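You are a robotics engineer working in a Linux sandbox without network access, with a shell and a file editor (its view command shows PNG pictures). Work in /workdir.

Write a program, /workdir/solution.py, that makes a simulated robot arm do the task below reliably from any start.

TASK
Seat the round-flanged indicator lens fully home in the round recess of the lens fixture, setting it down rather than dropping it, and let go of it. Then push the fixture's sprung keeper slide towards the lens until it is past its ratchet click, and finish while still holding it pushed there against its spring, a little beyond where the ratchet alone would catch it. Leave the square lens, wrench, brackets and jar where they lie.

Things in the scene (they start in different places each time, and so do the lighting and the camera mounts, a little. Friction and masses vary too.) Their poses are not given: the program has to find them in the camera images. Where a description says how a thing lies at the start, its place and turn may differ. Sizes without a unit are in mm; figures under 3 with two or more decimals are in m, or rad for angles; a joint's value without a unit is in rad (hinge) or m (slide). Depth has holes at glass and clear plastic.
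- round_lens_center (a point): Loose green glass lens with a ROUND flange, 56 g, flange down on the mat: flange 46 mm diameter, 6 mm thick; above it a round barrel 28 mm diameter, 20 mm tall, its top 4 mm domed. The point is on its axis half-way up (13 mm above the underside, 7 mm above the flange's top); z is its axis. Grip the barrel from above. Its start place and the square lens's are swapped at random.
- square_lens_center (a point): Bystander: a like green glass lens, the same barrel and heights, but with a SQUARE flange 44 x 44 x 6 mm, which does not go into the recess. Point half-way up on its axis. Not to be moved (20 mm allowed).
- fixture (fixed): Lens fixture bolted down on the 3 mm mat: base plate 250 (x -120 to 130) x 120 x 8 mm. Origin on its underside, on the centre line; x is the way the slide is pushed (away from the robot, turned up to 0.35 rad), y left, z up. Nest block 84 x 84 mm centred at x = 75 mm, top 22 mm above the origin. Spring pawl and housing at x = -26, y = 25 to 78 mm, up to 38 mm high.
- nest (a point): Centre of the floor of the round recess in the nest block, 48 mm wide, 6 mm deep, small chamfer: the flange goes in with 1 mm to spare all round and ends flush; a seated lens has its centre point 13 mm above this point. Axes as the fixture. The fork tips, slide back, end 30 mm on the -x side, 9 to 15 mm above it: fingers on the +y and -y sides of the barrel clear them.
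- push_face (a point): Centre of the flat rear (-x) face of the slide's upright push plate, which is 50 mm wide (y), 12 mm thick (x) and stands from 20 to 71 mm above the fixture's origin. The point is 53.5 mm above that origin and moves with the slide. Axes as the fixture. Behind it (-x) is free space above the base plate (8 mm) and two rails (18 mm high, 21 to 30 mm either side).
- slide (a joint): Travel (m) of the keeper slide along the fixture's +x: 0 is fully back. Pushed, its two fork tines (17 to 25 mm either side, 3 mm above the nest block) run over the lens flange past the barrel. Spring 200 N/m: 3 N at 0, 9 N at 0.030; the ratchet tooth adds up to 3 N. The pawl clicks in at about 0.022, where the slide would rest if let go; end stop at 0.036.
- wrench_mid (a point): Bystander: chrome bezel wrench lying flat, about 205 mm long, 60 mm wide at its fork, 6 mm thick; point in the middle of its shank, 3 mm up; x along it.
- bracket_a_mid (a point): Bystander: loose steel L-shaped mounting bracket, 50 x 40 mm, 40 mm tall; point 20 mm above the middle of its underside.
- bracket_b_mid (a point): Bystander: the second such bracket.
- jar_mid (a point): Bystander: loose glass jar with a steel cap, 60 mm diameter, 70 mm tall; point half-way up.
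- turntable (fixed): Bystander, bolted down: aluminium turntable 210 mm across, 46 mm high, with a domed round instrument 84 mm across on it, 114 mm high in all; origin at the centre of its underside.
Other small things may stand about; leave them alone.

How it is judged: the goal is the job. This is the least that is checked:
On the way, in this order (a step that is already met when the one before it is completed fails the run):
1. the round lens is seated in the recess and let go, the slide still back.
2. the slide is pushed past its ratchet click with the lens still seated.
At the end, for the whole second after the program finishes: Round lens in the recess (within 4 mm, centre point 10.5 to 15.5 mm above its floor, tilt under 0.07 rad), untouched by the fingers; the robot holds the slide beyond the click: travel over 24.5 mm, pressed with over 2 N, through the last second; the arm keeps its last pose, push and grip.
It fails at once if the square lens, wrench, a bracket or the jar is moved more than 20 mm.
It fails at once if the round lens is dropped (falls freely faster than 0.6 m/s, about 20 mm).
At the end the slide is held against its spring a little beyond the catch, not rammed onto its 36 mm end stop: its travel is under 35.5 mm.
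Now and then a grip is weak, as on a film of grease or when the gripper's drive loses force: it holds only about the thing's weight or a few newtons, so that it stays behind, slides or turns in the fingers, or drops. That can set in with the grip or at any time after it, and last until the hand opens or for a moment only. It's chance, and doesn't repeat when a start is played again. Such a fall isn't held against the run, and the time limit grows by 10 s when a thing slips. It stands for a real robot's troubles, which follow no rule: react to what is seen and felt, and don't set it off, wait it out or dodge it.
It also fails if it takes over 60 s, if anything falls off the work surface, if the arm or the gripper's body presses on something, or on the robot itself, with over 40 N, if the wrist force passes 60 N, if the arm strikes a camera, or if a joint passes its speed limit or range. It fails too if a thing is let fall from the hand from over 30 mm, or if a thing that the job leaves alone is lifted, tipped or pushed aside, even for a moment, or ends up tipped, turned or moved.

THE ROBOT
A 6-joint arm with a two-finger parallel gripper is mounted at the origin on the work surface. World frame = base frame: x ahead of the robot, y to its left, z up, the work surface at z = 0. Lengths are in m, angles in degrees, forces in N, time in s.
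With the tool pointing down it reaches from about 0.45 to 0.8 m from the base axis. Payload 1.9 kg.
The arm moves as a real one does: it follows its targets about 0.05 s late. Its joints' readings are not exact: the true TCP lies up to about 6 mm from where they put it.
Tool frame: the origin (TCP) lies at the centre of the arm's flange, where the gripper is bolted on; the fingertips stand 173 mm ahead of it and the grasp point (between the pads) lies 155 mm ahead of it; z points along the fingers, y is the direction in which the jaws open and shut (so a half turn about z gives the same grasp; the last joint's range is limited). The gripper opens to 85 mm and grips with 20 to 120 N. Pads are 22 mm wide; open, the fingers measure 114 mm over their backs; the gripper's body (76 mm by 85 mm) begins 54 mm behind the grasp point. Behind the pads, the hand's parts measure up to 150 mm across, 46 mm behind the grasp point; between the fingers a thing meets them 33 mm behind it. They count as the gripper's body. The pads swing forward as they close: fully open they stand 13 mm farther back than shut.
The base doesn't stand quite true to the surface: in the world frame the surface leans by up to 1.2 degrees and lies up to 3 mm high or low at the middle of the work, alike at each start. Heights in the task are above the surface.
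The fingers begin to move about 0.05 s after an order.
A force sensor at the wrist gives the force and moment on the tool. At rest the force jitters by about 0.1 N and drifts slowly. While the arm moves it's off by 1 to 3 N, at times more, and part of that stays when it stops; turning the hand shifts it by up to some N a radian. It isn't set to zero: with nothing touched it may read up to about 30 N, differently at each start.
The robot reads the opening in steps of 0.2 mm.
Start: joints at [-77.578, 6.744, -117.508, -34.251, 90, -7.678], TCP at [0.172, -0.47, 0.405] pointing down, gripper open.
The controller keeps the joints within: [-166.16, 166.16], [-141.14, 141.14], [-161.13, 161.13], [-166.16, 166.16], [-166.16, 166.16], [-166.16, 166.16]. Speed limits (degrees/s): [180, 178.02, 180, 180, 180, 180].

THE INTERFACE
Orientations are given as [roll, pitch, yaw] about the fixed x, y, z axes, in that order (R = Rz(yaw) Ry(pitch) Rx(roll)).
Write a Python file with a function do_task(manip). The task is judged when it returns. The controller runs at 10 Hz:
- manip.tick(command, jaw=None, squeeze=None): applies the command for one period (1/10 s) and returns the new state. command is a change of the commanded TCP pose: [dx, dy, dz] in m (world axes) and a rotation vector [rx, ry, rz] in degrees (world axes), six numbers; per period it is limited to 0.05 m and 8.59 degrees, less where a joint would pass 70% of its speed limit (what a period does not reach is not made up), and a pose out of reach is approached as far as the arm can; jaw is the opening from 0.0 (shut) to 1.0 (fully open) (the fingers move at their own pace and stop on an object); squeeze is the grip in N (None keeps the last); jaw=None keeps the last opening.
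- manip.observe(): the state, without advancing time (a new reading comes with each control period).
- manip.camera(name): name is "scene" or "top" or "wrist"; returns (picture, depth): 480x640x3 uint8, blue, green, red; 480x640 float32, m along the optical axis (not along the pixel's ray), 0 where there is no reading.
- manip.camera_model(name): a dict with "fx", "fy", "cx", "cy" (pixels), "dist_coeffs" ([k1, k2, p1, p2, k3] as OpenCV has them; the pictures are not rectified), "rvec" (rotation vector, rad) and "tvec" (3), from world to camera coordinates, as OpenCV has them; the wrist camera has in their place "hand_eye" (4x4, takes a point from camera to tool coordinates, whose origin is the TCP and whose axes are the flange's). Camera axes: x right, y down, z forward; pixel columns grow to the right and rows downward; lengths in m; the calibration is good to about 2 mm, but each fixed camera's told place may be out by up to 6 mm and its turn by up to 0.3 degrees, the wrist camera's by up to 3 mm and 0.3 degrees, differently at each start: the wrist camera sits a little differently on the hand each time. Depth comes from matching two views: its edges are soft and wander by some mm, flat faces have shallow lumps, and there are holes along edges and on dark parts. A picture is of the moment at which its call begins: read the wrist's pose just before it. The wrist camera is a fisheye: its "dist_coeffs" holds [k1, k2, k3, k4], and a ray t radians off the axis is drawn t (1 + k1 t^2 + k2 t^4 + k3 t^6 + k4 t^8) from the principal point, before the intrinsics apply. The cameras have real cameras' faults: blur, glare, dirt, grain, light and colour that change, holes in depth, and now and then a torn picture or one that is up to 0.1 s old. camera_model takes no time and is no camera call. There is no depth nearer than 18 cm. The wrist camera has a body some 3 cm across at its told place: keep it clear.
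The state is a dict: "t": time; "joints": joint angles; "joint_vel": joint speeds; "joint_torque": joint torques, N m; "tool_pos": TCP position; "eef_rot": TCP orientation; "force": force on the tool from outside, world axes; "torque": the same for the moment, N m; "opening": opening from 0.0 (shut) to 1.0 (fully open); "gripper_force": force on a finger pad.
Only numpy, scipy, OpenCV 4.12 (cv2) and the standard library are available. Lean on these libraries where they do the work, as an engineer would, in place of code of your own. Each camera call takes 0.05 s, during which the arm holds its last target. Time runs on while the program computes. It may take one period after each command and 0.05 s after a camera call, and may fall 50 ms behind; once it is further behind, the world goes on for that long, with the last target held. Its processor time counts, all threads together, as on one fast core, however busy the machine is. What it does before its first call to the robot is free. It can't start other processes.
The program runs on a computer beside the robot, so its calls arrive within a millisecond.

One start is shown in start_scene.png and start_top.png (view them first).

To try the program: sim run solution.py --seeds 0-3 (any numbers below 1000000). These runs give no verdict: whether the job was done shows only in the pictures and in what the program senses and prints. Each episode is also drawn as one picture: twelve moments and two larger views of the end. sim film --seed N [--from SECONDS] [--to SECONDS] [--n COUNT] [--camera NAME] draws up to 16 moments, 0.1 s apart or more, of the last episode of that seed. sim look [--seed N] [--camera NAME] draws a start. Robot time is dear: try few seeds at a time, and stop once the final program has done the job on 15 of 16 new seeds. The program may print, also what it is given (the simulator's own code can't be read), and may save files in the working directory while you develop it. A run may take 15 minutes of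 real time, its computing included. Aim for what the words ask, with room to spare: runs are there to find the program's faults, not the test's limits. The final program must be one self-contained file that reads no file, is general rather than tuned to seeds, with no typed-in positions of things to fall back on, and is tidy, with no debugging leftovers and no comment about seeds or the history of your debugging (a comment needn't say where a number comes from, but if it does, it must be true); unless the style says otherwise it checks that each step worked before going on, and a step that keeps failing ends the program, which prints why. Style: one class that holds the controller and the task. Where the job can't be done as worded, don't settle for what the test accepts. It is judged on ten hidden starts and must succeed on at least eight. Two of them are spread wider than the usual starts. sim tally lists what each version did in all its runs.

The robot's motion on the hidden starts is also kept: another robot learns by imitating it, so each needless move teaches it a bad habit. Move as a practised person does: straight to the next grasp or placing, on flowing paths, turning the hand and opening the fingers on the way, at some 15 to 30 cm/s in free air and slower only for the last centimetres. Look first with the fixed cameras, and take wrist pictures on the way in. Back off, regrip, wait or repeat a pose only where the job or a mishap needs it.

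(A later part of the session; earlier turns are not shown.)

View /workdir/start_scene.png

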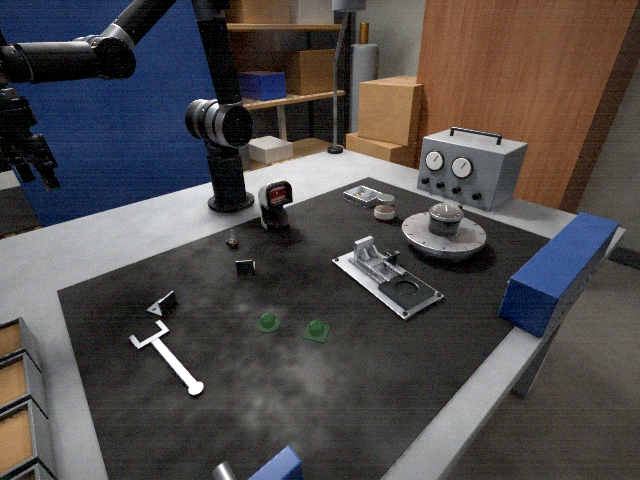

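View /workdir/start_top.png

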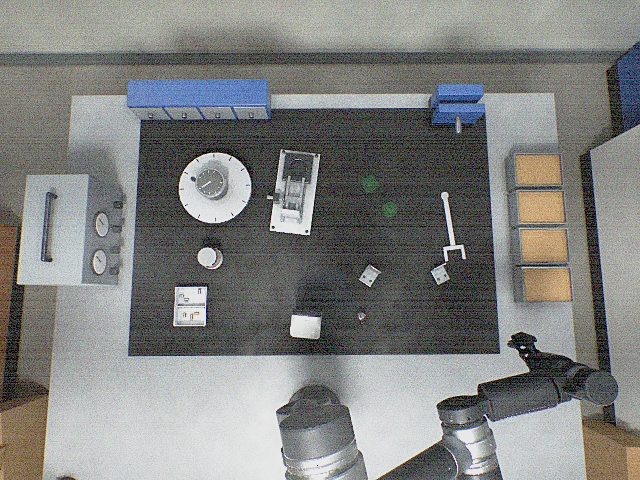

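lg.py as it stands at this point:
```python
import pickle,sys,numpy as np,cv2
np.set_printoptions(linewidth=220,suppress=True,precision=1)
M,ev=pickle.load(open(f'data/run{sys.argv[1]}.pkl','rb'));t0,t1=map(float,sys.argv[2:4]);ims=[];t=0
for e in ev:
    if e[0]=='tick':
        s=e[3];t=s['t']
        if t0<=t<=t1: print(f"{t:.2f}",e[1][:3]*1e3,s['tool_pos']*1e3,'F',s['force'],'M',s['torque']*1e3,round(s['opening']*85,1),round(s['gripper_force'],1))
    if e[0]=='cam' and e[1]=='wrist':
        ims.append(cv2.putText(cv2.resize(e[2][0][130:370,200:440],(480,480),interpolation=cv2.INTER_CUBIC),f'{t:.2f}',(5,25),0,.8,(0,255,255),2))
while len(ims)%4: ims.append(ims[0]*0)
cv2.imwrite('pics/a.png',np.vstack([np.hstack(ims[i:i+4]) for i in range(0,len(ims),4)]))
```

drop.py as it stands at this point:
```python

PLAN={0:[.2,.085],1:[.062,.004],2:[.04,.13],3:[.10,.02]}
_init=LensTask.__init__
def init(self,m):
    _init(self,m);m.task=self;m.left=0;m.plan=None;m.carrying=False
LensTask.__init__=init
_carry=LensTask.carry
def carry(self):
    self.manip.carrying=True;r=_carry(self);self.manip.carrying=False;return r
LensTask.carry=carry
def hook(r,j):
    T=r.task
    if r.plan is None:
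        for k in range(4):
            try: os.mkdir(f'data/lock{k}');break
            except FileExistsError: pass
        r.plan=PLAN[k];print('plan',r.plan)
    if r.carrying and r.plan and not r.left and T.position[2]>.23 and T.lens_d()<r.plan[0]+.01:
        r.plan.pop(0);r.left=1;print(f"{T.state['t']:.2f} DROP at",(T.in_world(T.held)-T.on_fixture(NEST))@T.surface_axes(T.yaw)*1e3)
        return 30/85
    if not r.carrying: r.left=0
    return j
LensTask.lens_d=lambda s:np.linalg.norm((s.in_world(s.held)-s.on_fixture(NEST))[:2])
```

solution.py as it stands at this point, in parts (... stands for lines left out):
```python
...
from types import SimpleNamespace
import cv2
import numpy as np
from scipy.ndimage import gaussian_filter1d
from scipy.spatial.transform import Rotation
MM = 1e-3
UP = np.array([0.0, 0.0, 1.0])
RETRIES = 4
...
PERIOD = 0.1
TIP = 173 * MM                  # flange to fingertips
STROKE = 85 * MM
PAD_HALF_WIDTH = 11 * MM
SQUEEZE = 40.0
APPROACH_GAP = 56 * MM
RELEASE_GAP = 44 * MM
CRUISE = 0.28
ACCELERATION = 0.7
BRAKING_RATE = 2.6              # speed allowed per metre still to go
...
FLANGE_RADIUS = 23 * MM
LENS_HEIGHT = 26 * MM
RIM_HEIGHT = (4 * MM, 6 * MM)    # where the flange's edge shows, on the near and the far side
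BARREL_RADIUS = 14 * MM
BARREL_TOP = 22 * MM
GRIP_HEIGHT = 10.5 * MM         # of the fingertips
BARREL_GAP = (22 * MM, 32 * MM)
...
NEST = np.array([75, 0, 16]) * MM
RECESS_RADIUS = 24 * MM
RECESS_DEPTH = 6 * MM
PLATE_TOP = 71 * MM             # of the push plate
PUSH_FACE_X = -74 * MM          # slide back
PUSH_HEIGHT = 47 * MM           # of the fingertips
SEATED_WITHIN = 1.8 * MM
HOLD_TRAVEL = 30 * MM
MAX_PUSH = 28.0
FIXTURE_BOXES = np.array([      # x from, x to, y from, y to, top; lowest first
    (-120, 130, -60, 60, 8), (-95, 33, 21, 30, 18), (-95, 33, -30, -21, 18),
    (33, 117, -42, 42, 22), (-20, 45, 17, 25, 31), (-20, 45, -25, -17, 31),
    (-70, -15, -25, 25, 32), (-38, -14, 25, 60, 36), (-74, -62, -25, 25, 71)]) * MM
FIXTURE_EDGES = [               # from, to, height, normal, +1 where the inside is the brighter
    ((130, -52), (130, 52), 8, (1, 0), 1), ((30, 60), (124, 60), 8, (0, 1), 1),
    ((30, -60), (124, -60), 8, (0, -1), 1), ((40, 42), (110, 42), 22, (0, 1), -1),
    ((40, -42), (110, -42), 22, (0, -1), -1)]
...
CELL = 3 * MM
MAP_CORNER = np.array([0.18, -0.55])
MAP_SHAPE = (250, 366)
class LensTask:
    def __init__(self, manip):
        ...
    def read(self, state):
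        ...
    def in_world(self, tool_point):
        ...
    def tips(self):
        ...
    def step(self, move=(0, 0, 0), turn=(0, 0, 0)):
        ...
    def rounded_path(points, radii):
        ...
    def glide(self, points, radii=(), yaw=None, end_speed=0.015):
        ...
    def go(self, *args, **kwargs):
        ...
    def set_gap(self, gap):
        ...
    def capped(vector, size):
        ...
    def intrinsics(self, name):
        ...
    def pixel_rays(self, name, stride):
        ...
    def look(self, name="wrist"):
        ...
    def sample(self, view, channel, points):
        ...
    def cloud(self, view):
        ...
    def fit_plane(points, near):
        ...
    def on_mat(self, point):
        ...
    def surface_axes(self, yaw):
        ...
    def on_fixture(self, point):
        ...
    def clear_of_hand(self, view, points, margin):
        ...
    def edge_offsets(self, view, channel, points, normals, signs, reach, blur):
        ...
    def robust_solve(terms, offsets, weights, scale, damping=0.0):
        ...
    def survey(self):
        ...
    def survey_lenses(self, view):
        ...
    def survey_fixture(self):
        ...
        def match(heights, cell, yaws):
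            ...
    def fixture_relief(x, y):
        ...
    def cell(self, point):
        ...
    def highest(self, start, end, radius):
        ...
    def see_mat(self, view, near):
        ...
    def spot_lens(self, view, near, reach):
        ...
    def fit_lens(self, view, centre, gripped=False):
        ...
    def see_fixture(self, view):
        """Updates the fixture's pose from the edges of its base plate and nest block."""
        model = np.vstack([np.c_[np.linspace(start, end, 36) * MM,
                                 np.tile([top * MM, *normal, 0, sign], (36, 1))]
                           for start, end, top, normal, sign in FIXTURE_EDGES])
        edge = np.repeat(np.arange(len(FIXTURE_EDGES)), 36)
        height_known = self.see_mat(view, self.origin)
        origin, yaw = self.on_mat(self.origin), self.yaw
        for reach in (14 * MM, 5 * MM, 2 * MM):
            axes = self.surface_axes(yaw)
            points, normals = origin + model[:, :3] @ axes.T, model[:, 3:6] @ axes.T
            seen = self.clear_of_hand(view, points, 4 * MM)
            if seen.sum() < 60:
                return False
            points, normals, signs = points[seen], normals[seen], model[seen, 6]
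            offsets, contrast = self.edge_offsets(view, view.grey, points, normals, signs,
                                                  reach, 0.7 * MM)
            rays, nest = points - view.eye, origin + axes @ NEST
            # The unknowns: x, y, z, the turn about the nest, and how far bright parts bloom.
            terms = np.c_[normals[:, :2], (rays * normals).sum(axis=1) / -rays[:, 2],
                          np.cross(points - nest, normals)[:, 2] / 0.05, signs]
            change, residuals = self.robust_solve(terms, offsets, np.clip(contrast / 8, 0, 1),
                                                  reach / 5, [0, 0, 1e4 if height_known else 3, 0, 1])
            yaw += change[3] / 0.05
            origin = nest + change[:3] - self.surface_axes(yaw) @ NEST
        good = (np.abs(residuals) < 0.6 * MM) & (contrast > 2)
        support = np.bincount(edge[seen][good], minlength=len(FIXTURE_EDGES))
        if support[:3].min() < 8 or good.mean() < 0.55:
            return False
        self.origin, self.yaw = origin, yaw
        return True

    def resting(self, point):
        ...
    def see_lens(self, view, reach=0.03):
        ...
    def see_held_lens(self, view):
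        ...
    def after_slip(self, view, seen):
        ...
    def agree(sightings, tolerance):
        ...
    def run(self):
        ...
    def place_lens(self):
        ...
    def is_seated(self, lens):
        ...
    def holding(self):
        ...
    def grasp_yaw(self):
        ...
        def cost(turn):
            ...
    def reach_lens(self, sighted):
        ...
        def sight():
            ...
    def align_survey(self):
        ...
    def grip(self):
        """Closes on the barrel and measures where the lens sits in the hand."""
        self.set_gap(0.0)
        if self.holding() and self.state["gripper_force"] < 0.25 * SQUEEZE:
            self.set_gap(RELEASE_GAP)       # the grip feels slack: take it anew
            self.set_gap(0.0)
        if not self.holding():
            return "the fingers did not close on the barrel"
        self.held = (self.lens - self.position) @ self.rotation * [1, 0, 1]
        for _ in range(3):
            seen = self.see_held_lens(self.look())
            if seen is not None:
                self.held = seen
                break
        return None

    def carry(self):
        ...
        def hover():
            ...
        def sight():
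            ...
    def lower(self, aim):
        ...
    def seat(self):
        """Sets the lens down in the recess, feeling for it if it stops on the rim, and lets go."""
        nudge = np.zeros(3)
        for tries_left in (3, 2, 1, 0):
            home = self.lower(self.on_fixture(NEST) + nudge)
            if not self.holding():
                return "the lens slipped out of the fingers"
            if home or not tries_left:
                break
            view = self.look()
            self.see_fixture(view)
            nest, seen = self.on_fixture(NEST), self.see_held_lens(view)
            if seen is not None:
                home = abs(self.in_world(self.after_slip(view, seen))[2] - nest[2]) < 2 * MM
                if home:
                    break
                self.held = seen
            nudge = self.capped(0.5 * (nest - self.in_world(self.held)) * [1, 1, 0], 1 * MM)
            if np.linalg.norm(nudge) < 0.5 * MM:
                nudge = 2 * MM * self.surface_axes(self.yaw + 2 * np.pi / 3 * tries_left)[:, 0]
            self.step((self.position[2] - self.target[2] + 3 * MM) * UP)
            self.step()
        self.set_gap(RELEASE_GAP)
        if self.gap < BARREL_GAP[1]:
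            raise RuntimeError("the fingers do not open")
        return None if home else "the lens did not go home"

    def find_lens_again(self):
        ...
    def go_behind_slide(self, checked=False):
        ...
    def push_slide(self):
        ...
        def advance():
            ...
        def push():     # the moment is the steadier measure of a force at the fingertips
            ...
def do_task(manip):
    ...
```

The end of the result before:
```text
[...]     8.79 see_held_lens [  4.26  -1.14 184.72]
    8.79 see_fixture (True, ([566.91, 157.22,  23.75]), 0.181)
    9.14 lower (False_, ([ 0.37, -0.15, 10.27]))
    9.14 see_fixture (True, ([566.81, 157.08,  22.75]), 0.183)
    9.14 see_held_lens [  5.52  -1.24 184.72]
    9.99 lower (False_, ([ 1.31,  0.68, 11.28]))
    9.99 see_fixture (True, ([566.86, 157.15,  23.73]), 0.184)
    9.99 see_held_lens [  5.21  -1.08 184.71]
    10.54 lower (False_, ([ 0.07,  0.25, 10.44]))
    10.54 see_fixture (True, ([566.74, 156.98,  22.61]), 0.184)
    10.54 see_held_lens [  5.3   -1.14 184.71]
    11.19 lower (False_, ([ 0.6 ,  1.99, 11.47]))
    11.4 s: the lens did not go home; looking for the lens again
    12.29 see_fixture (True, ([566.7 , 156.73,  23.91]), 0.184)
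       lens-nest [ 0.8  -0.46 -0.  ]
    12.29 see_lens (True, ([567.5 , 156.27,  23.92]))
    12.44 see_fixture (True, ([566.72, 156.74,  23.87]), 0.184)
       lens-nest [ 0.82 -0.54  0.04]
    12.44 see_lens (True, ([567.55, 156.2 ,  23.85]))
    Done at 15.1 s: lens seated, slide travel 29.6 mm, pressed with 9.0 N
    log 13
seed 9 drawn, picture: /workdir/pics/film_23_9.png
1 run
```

```bash
cd /workdir; python3 - <<'E'
s=open('solution.py').read()
def rep(a,b):
    global s
    assert a in s,a
    s=s.replace(a,b)
rep("""                if home:
                    break
                self.held = seen
""","""                self.held = seen
            if home or self.lens[2] - nest[2] > 1.5 * RECESS_DEPTH:
                break       # higher than the rim it hangs askew, and settles once let go
""")
open('solution.py','w').write(s)
E
cat > bias.py <<'E'

_seat=LensTask.seat;_lower=LensTask.lower
def seat(self):
    if not hasattr(self,'bias'):
        for k in range(3):
            try: os.mkdir(f'data/lock{k}');break
            except FileExistsError: pass
        self.bias=np.array([(0,2.8,0),(2.8,0,0),(-2,-2,0)][k])*MM;print('bias',self.bias*1e3)
    return _seat(self)
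def lower(self,aim): return _lower(self,aim+self.bias)
LensTask.seat=seat;LensTask.lower=lower
E
rm -rf data/lock*; cat solution.py tail.py bias.py > dev.py; sim run dev.py --seeds 12-14 | sed 's/array//g;s/np\.//g' | grep -v see_held
```

```text
seed 12: ran (12.26 s, 0.11 s of it while the program computed)
  peaks (forces smoothed over 0.04 s; joint_speed as a share of its limit): {'wrist_N': 35.11, 'joint_speed': 0.27}
  printed:
    0.00 survey (([ 679.29, -226.38,   -0.36]), ([558.96, 189.2 ,  16.34]), float64(-0.225))
    2.36 see_lens (True, ([ 681.18, -229.5 ,    9.67]))
    2.61 see_lens (True, ([ 680.92, -229.66,    9.71]))
    5.81 see_fixture (True, ([557.44, 183.94,  24.27]), -0.243)
    5.96 see_fixture (True, ([558.18, 183.99,  24.15]), -0.24)
    bias [2.8 0.  0. ]
    6.91 lower (False_, ([3.2 , 0.06, 4.57]))
    6.91 see_fixture (True, ([558.46, 183.81,  24.41]), -0.242)
    7.66 lower (True_, ([ 1.95, -0.17, -0.5 ]))
    7.96 see_fixture (True, ([558.33, 183.83,  24.31]), -0.241)
       lens-nest [0.65 0.38 0.  ]
    Done at 10.9 s: lens seated, slide travel 29.7 mm, pressed with 9.1 N
    log 15
seed 13: stopped at 31.97 s: the program stopped with an error, or used up its computing time (31.97 s, 0.12 s of it while the program computed)
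  peaks (forces smoothed over 0.04 s; joint_speed as a share of its limit): {'wrist_N': 19.8, 'joint_speed': 0.2}
  printed:
    Traceback (most recent call last):
      File "/workdir/dev.py", line 772, in do_task
        pickle.dump((r.models,r.ev),open(f'data/run{k}.pkl','wb'))
        ~~~~~~~~~~~^^^^^^^^^^^^^^^^^^^^^^^^^^^^^^^^^^^^^^^^^^^^^^^
    OSError: [Errno 27] File too large
    0.00 survey (([ 685.36, -139.39,    4.89]), ([652.69,  84.92,  20.8 ]), float64(-0.175))
    2.58 see_lens (True, ([ 681.31, -144.02,    9.04]))
    2.73 see_lens (True, ([ 681.21, -143.73,    9.03]))
    5.33 see_fixture (False, ([648.44,  80.61,  25.38]), -0.175)
    5.47 see_fixture (True, ([648.  ,  82.86,  24.59]), -0.187)
    5.62 see_fixture (True, ([648.11,  82.78,  24.73]), -0.187)
    bias [0.  2.8 0. ]
    6.78 lower (False_, ([2.6 , 4.19, 5.69]))
    6.78 see_fixture (True, ([648.72,  82.56,  26.19]), -0.185)
    7.72 lower (False_, ([2.32, 1.67, 4.02]))
    7.72 see_fixture (True, ([648.71,  82.59,  26.01]), -0.186)
    8.28 lower (False_, ([-0.41,  1.37,  3.93]))
    8.28 see_fixture (False, ([648.71,  82.59,  26.01]), -0.186)
    9.03 lower (False_, ([3.13, 1.9 , 4.29]))
    9.2 s: the lens did not go home; looking for the lens again
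    10.22 see_fixture (False, ([648.75,  82.58,  25.86]), -0.186)
       lens-nest [-1.08 -1.58  1.93]
    10.22 see_lens (True, ([647.65,  81.01,  24.71]))
    10.38 see_fixture (False, ([648.74,  82.57,  25.88]), -0.186)
       lens-nest [-1.47 -1.22 -1.2 ]
    10.38 see_lens (True, ([647.27,  81.36,  24.7 ]))
    12.07 see_fixture (True, ([648.14,  82.95,  24.73]), -0.189)
    12.22 see_fixture (True, ([648.19,  82.67,  24.68]), -0.187)
    13.07 lower (False_, ([0.78, 4.12, 5.66]))
    13.07 see_fixture (True, ([648.3 ,  82.72,  25.27]), -0.185)
    13.72 lower (False_, ([1.07, 1.78, 4.9 ]))
    13.72 see_fixture (True, ([648.39,  82.8 ,  25.24]), -0.187)
    14.38 lower (False_, ([1.17, 1.72, 4.87]))
    14.38 see_fixture (True, ([648.76,  82.56,  26.17]), -0.186)
    14.93 lower (False_, ([0.19, 1.95, 3.94]))
    15.1 s: the lens did not go home; looking for the lens again
    16.12 see_fixture (False, ([648.78,  82.55,  26.07]), -0.186)
       lens-nest [-1.33 -2.1   1.84]
    16.12 see_lens (True, ([647.46,  80.44,  27.8 ]))
    16.27 see_fixture (False, ([648.78,  82.55,  26.04]), -0.186)
       lens-nest [-1.38 -2.09  1.93]
    16.27 see_lens (True, ([647.43,  80.45,  27.85]))
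    17.98 see_fixture (True, ([648.22,  82.83,  24.69]), -0.189)
    18.12 see_fixture (True, ([647.95,  82.91,  24.67]), -0.187)
    19.07 lower (False_, ([1.93, 4.17, 8.54]))
    19.07 see_fixture (True, ([647.97,  82.86,  24.6 ]), -0.185)
    20.02 lower (False_, ([1.99, 2.17, 8.41]))
    20.02 see_fixture (True, ([648.68,  82.54,  26.1 ]), -0.186)
    20.77 lower (False_, ([1.62, 1.58, 6.9 ]))
    20.77 see_fixture (True, ([648.08,  82.81,  24.93]), -0.186)
    21.43 lower (False_, ([0.61, 1.08, 7.64]))
    21.6 s: the lens did not go home; looking for the lens again
    22.52 see_fixture (False, ([648.06,  82.8 ,  24.99]), -0.186)
       lens-nest [ 0.63 -2.5   2.96]
    22.52 see_lens (True, ([648.71,  80.3 ,  27.83]))
    22.68 see_fixture (False, ([648.06,  82.8 ,  25.01]), -0.186)
       lens-nest [ 0.7  -2.48  3.  ]
    22.68 see_lens (True, ([648.79,  80.32,  27.85]))
    24.38 see_fixture (True, ([648.08,  82.93,  24.67]), -0.188)
    24.52 see_fixture (True, ([647.96,  82.89,  24.65]), -0.188)
    25.48 lower (False_, ([2.11, 4.13, 9.03]))
    25.48 see_fixture (True, ([647.97,  82.85,  24.66]), -0.186)
    25.7 s: the lens did not go home; looking for the lens again
    26.73 see_fixture (False, ([647.95,  82.86,  24.76]), -0.186)
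       lens-nest [-0.09 -2.09  3.09]
    26.73 see_lens (True, ([647.86,  80.77,  24.72]))
    26.88 see_fixture (False, ([647.93,  82.87,  24.85]), -0.186)
       lens-nest [-0.48 -1.82 -0.04]
    26.88 see_lens (True, ([647.47,  81.04,  24.7 ]))
    28.68 see_fixture (True, ([648.1 ,  82.88,  24.73]), -0.188)
    28.82 see_fixture (True, ([647.99,  82.84,  24.66]), -0.187)
    29.68 lower (False_, ([0.67, 4.08, 5.54]))
    29.68 see_fixture (True, ([648.27,  82.72,  25.25]), -0.185)
    30.32 lower (False_, ([1.22, 1.74, 4.82]))
    30.32 see_fixture (True, ([648.14,  82.77,  24.88]), -0.186)
    30.98 lower (False_, ([0.57, 1.41, 4.78]))
    30.98 see_fixture (True, ([648.89,  82.51,  26.28]), -0.186)
    31.73 lower (False_, ([2.03, 1.42, 3.48]))
    Stopped: the lens did not go home, after 5 tries
    log 16
seed 14: ran (11.07 s, 0.12 s of it while the program computed)
  peaks (forces smoothed over 0.04 s; joint_speed as a share of its limit): {'wrist_N': 18.33, 'joint_speed': 0.37}
  printed:
    0.00 survey (([ 573.9 , -170.26,    3.03]), ([699.57,  20.56,  19.81]), float64(0.25))
    2.17 see_lens (True, ([ 576.39, -177.19,    6.96]))
    2.32 see_lens (True, ([ 576.27, -177.25,    7.  ]))
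    4.92 see_fixture (False, ([701.75,  13.49,  24.64]), 0.25)
    5.07 see_fixture (True, ([703.76,  15.54,  24.77]), 0.235)
    5.22 see_fixture (True, ([703.87,  15.57,  24.82]), 0.236)
    bias [-2. -2.  0.]
    6.47 lower (True_, ([-1.2 , -1.42, -0.08]))
    6.77 see_fixture (True, ([703.83,  15.54,  24.65]), 0.236)
       lens-nest [-0.61 -1.38  0.  ]
    Done at 9.7 s: lens seated, slide travel 29.8 mm, pressed with 8.5 N
    log 14
seed 12 drawn, picture: /workdir/pics/film_26_12.png
seed 13 drawn, picture: /workdir/pics/film_26_13.png
seed 14 drawn, picture: /workdir/pics/film_26_14.png
3 run
```

```bash
cd /workdir; rm data/run16.pkl; cat > look.py <<'E'

_g=LensTask.go_behind_slide
def g(self,checked=False):
    self.find_lens_again();print('seated',self.is_seated(self.lens));return _g(self,True)
LensTask.go_behind_slide=g
E
cat solution.py tail.py look.py > dev.py; sim run dev.py --seeds 13-13 | sed 's/array//g;s/np\.//g'; python3 lg.py 16 0 0
```

View /workdir/pics/a.png

```text
seed 13: ran (11.85 s, 0.1 s of it while the program computed)
  peaks (forces smoothed over 0.04 s; joint_speed as a share of its limit): {'wrist_N': 18.19, 'joint_speed': 0.28}
  printed:
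    0.00 survey (([ 685.36, -139.39,    4.89]), ([652.69,  84.92,  20.8 ]), float64(-0.175))
    2.55 see_lens (True, ([ 681.27, -144.08,    9.07]))
    2.70 see_lens (True, ([ 681.23, -143.72,    9.05]))
    3.85 see_held_lens [  0.21   1.99 183.72]
    5.30 see_held_lens [ -0.14   1.96 183.72]
    5.30 see_fixture (True, ([647.51,  82.85,  24.63]), -0.188)
    5.45 see_held_lens [ -0.09   1.77 183.72]
    5.45 see_fixture (True, ([647.99,  82.79,  24.63]), -0.186)
    6.50 lower (True_, ([ 0.82,  0.02, -0.01]))
    7.70 see_fixture (False, ([647.95,  82.8 ,  24.81]), -0.186)
       lens-nest [ 0.55 -0.28 -0.13]
    7.70 see_lens (True, ([648.5 ,  82.53,  24.67]))
    7.85 see_fixture (False, ([647.96,  82.79,  24.78]), -0.186)
       lens-nest [ 0.56 -0.24 -0.03]
    7.85 see_lens (True, ([648.52,  82.55,  24.71]))
    seated True
    Done at 10.5 s: lens seated, slide travel 29.7 mm, pressed with 8.7 N
    log 16
seed 13 drawn, picture: /workdir/pics/film_27_13.png
1 run
```

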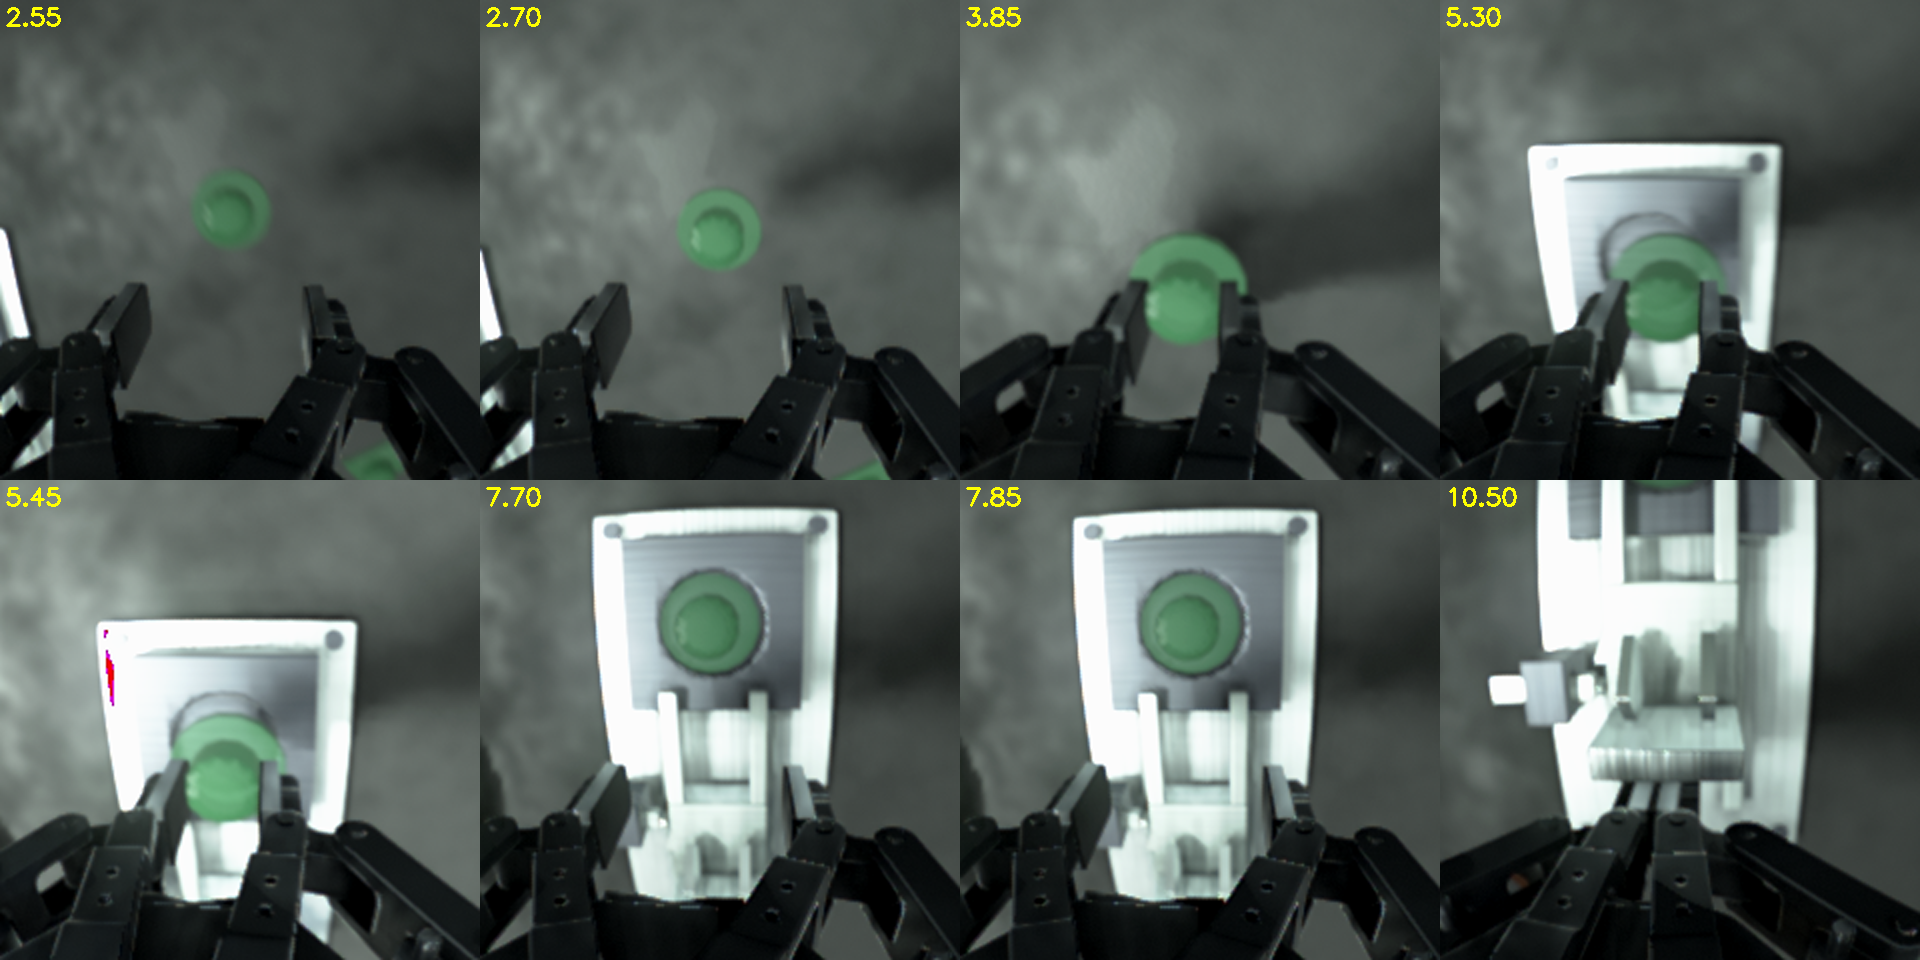

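```bash
cd /workdir; cat > rp.py <<'E'
import pickle,glob,numpy as np,sys
src=open('solution.py').read().replace("        if support[:3].min()","        self.dbg=(np.array([np.median(residuals[edge[seen]==k])*1e3 if (edge[seen]==k).any() else 9 for k in range(len(FIXTURE_EDGES))]),support,round(good.mean(),2),change[4:]*1e3,height_known,(origin+self.surface_axes(yaw)@NEST))\n        if support[:3].min()")
exec(src)
np.set_printoptions(linewidth=220,suppress=True,formatter={'float':lambda x:'%5.2f'%x})
class Fake:
    def camera_model(s,n): return s.M[n]
    def observe(s): return s.st
    def camera(s,n): return s.w
for k in range(len(glob.glob('data/run*'))):
    M,ev=pickle.load(open(f'data/run{k}.pkl','rb'));f=Fake();f.M=M;f.st=ev[0][1]
    T=LensTask(f);f.w=[e for e in ev if e[0]=='cam'][0][2];T.survey();ref=None;n=0
    for e in ev:
        if e[0]=='obs': f.st=e[1]
        if e[0]=='tick': f.st=e[3]
        if e[0]=='cam' and e[1]=='wrist':
            f.w=e[2];v=T.look()
            if T.surveyed_lens is not None:
                if T.gap>.04: T.see_lens(v)
                else: T.align_survey()
            elif np.linalg.norm((T.position-T.on_fixture(NEST))[:2])<.07:
                T.dbg=None;ok=T.see_fixture(v)
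                if T.dbg is None: continue
                ref=T.dbg[-1] if ref is None else ref
                print(k,'%5.2f'%T.state['t'],int(ok),*T.dbg[:-1],(T.dbg[-1]-ref)@T.surface_axes(T.yaw)*1e3)
E
python3 rp.py
```

```text
0  5.30 1 [ 0.01  0.09 -0.02 -0.23  3.91] [36 24 23 15  0] 0.78 [ 1.97] True [ 0.00  0.00  0.00]
0  5.65 1 [ 0.00  0.31 -0.03 -0.98  0.95] [36 14 21  1  5] 0.68 [ 0.24] True [ 1.56  0.10 -0.16]
0  5.80 1 [ 0.01  0.34 -0.02 -1.07  0.12] [36 15 20  0 15] 0.79 [ 0.04] True [ 1.87  0.08 -0.08]
0  7.15 1 [-0.00  0.49 -0.01 -1.29  0.26] [36 11 16  0 11] 0.8 [ 0.02] False [ 1.85  0.04 -0.19]
2  5.52 1 [-0.01  0.14  0.12 -0.00  3.00] [36 16 19 17  0] 0.81 [ 1.03] True [ 0.00  0.00  0.00]
2  5.77 1 [-0.02  0.04  0.03  0.01  2.17] [35 21 20 17  0] 0.84 [ 0.17] True [ 0.59 -0.25 -0.04]
2 17.02 1 [-0.04  0.01 -0.08 -0.04  2.17] [36 18 18 14  0] 0.86 [ 0.12] False [ 0.79 -0.29 -0.05]
3  5.12 1 [-0.01  0.17 -0.04 -0.97  3.26] [36 16 19  0  0] 0.65 [ 1.16] True [ 0.00  0.00  0.00]
3  5.37 1 [ 0.00  0.08 -0.02 -0.98  1.37] [36 21 20  0  0] 0.69 [ 0.45] True [ 0.53 -0.07  0.06]
3 18.32 1 [-0.01  0.16 -0.12 -0.25  0.33] [36 18 17 14 13] 1.0 [ 0.05] False [ 0.75 -0.54 -0.00]
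3 18.97 1 [ 0.01  0.09 -0.10 -0.42  1.41] [36 17 15 12  0] 0.88 [ 0.57] False [ 0.42  0.07 -0.78]
3 19.72 1 [ 0.00  0.08 -0.05 -0.57  1.49] [36 17 15  8  0] 0.84 [ 0.60] False [ 0.50  0.17 -0.66]
3 21.07 1 [-0.01  0.14 -0.02 -0.66  1.40] [36 17 16  1  0] 0.76 [ 0.54] False [ 0.57  0.14 -0.50]
4  4.62 1 [-0.01 -0.09  0.76  0.18 -0.29] [36 17  8 14 16] 0.88 [ 1.11] True [ 0.00  0.00  0.00]
4  4.87 1 [-0.02 -0.08  0.68  0.27 -0.69] [36 19  9 16  6] 0.8 [ 0.34] True [ 0.59 -0.20 -0.03]
4  6.22 1 [ 0.01 -0.13  0.19  0.21 -0.26] [36 15 17 11 12] 1.0 [ 0.28] False [ 0.78 -0.32 -0.01]
5  5.02 0 [-0.01  1.56  0.02 -0.49  0.70] [36  0 22  4  7] 0.57 [ 1.10] True [ 0.00  0.00  0.00]
5  5.27 1 [ 0.02  0.53  0.03 -1.67  0.64] [36 10 20  0  7] 0.68 [ 0.60] True [ 0.21  0.46  0.03]
5  5.42 1 [ 0.00  0.33  0.03 -1.86  0.73] [36 16 19  0  1] 0.69 [ 0.54] True [ 0.23  0.64  0.06]
5  6.67 1 [ 0.02  0.20  0.00 -2.23  0.12] [36 16 16  0 12] 0.88 [ 0.12] False [ 0.78  0.53  0.97]
6  4.92 1 [-0.02 -0.23  0.48  0.32 -0.58] [34 19 13 14 10] 0.7 [ 1.08] True [ 0.00  0.00  0.00]
6  5.17 1 [-0.01 -0.14  0.13  0.16 -0.60] [36 20 21 18  9] 0.91 [ 0.25] True [ 0.60 -0.02  0.03]
6  6.53 1 [-0.01 -0.03  0.04  0.03 -0.09] [36 16 16 11 11] 1.0 [ 0.17] False [ 0.49  0.07 -0.33]
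7  4.88 0 [ 0.01  3.95 -0.01 -0.04  0.00] [36  0 25 23 23] 0.81 [-0.08] True [ 0.00  0.00  0.00]
7  5.12 1 [-0.01  0.04 -0.06 -0.05  2.35] [36 23 23 20  0] 0.84 [ 0.35] True [-1.04  1.99  0.01]
7  5.28 1 [ 0.00 -0.02 -0.23 -0.32  2.19] [36 21 21 18  6] 0.89 [ 0.14] True [-0.66  2.22  0.07]
7  6.53 1 [-0.02  0.01 -0.11 -0.38  2.23] [36 16 16 12  0] 0.88 [ 0.05] False [-0.64  2.34  0.00]
8  5.04 1 [-0.00  0.08  0.06  1.84  3.34] [36 17 17  0  1] 0.76 [ 1.93] True [ 0.00  0.00  0.00]
8  5.29 1 [ 0.02  0.56  0.16  1.10  0.62] [36 15 20  0  7] 0.71 [ 1.42] True [ 1.49 -0.89 -0.14]
8  5.44 1 [-0.02  0.39  0.09 -1.27  0.64] [36 19 21  0  3] 0.69 [ 0.76] True [ 1.77 -0.35 -1.50]
8  5.59 1 [ 0.01  0.26  0.05  0.35  0.67] [36 18 20  0  2] 0.71 [ 0.76] True [ 1.57 -0.81 -0.13]
8  5.74 1 [ 0.00  0.24  0.04 -1.85  0.62] [36 19 19  0  7] 0.78 [ 0.47] True [ 1.52 -0.79 -0.11]
8  6.99 1 [-0.01  0.08  0.02 -0.86  0.05] [36 16 16  0 11] 0.88 [ 0.44] False [ 2.14 -0.84  0.98]
9  4.73 1 [-0.02  0.04 -0.13 -0.34  2.97] [36 24 22 15  0] 0.77 [ 0.90] True [ 0.00  0.00  0.00]
10 10.28 1 [ 0.01 -0.18  0.00  0.03 -0.17] [36 36 36 36 36] 1.0 [ 0.16] True [ 0.00  0.00  0.00]
10 10.43 1 [ 0.02 -0.18  0.04  0.05 -0.14] [36 36 36 36 36] 1.0 [ 0.18] True [-0.02  0.01 -0.00]
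11  8.63 1 [-0.03  1.13  0.00 -1.49  1.75] [35  9 22  0  1] 0.57 [ 0.76] True [ 0.00  0.00  0.00]
11  8.78 1 [ 0.01  0.24  0.01 -1.70 -0.07] [36 12 21  0 19] 0.76 [ 0.11] True [ 0.50  0.17 -0.02]
11  9.93 1 [-0.00  0.77 -0.06 -1.73 -0.01] [35 11 36  2 36] 0.67 [ 0.07] True [ 0.22 -0.41  0.18]
11 10.08 1 [ 0.01  0.71 -0.05 -1.75  0.02] [36  9 36  0 36] 0.65 [ 0.11] True [ 0.20 -0.35  0.13]
12 11.38 1 [-0.01  0.02  0.13  0.10  0.00] [36 14 13  9  8] 0.98 [ 0.48] False [ 0.00  0.00  0.00]
12 11.82 1 [ 0.01 -0.04  0.34  0.83 -0.05] [36 20 20  4 17] 0.88 [ 1.62] True [-1.61  0.36 -0.63]
12 12.07 1 [ 0.01 -0.13  0.44  0.60 -0.28] [36 20 13  9 17] 0.86 [ 0.72] True [-0.86  0.10 -0.66]
12 13.43 1 [ 0.01 -0.04  0.24  0.34 -0.63] [36 16 16 11  5] 0.92 [ 0.43] False [-0.37 -0.07 -0.34]
13  5.89 1 [-0.02  0.16 -0.02 -2.08  1.12] [35 21 35  2 10] 0.57 [ 0.40] True [ 0.00  0.00  0.00]
13  6.04 1 [-0.02 -0.08 -0.01 -2.06  1.09] [36 22 34  2 10] 0.58 [ 0.47] True [ 0.02  0.12 -0.11]
13  6.19 0 [-0.00 -0.09 -0.06 -1.87  0.42] [34 23 33  3  5] 0.54 [ 0.46] True [-0.00 -0.00 -0.11]
13  8.49 1 [-0.02  0.43 -0.04 -0.57  3.55] [34 22 22 20  0] 0.82 [ 1.62] True [-0.86  0.10 -0.23]
13  8.64 1 [ 0.00  1.04  0.00 -1.99 -0.00] [36 10 23  0 21] 0.73 [ 0.08] True [ 0.58  0.30 -0.29]
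13  8.79 1 [-0.02  0.24 -0.02 -1.55 -0.02] [36 12 22  0 19] 0.75 [ 0.05] True [ 0.46  0.35 -0.23]
13  9.14 1 [ 0.01  0.55 -0.01 -1.28  0.13] [36 11 20  0 16] 0.77 [ 0.14] False [ 0.32  0.23 -1.23]
13  9.99 1 [ 0.01 -0.28  0.01 -1.51 -0.05] [36 13 19  0 16] 0.79 [ 0.02] True [ 0.39  0.29 -0.26]
13 10.54 1 [ 0.00  0.51 -0.03 -0.98  0.06] [36 11 20  0 16] 0.77 [ 0.17] False [ 0.23  0.15 -1.38]
13 12.29 1 [ 0.00  0.63 -0.11 -1.00  0.02] [36  9 36  9 36] 0.7 [ 0.09] True [ 0.17 -0.09 -0.07]
13 12.44 1 [ 0.00  0.63 -0.09 -0.97  0.02] [36 10 36  9 36] 0.71 [ 0.08] True [ 0.19 -0.09 -0.11]
14  4.92 0 [ 0.01 -0.14  1.24  0.76 -0.21] [36 22  0 11 18] 0.64 [-0.33] True [ 0.00  0.00  0.00]
14  5.07 1 [ 0.00 -0.24  0.10  0.65 -0.23] [35 23 23  9 20] 0.89 [ 0.04] True [-0.86 -0.53 -0.07]
14  5.22 1 [-0.00 -0.18  0.05  0.93 -0.32] [35 21 21  7 17] 0.89 [-0.04] True [-0.75 -0.52 -0.03]
14  6.77 1 [-0.00 -0.12  0.08  0.42 -0.26] [35 17 17 11 12] 0.97 [-0.07] False [-0.79 -0.54 -0.19]
15  5.81 1 [-0.01  0.34  0.10  1.47  0.19] [36 14 18  0 14] 0.82 [ 1.23] True [ 0.00  0.00  0.00]
15  5.96 1 [ 0.01 -0.03  0.22  0.33 -0.06] [36 20 19 16 16] 1.0 [ 0.23] True [ 0.71  0.22 -0.13]
15  6.91 1 [ 0.03 -0.08  0.12  0.15 -0.16] [36 16 15 11 11] 1.0 [ 0.13] False [ 1.03  0.12  0.13]
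15  7.96 1 [ 0.04 -0.08  0.12  0.14 -0.16] [36 16 15 11 11] 1.0 [ 0.13] False [ 0.89  0.11  0.04]
16  5.30 1 [-0.01  0.66  0.07 -0.63  1.68] [36  8 19  0  0] 0.59 [ 1.48] True [ 0.00  0.00  0.00]
16  5.45 1 [ 0.02  0.07  0.06 -1.97  1.60] [36 20 19  0  0] 0.68 [ 1.10] True [ 0.48  0.03 -0.00]
16  7.70 0 [-0.00  1.18 -0.12 -1.10  0.09] [36  0 36  0 36] 0.6 [ 0.25] True [ 0.64 -1.41  0.06]
16  7.85 0 [-0.02  1.17 -0.14 -1.10  0.10] [36  0 36  0 36] 0.6 [ 0.26] True [ 0.69 -1.42  0.09]
```

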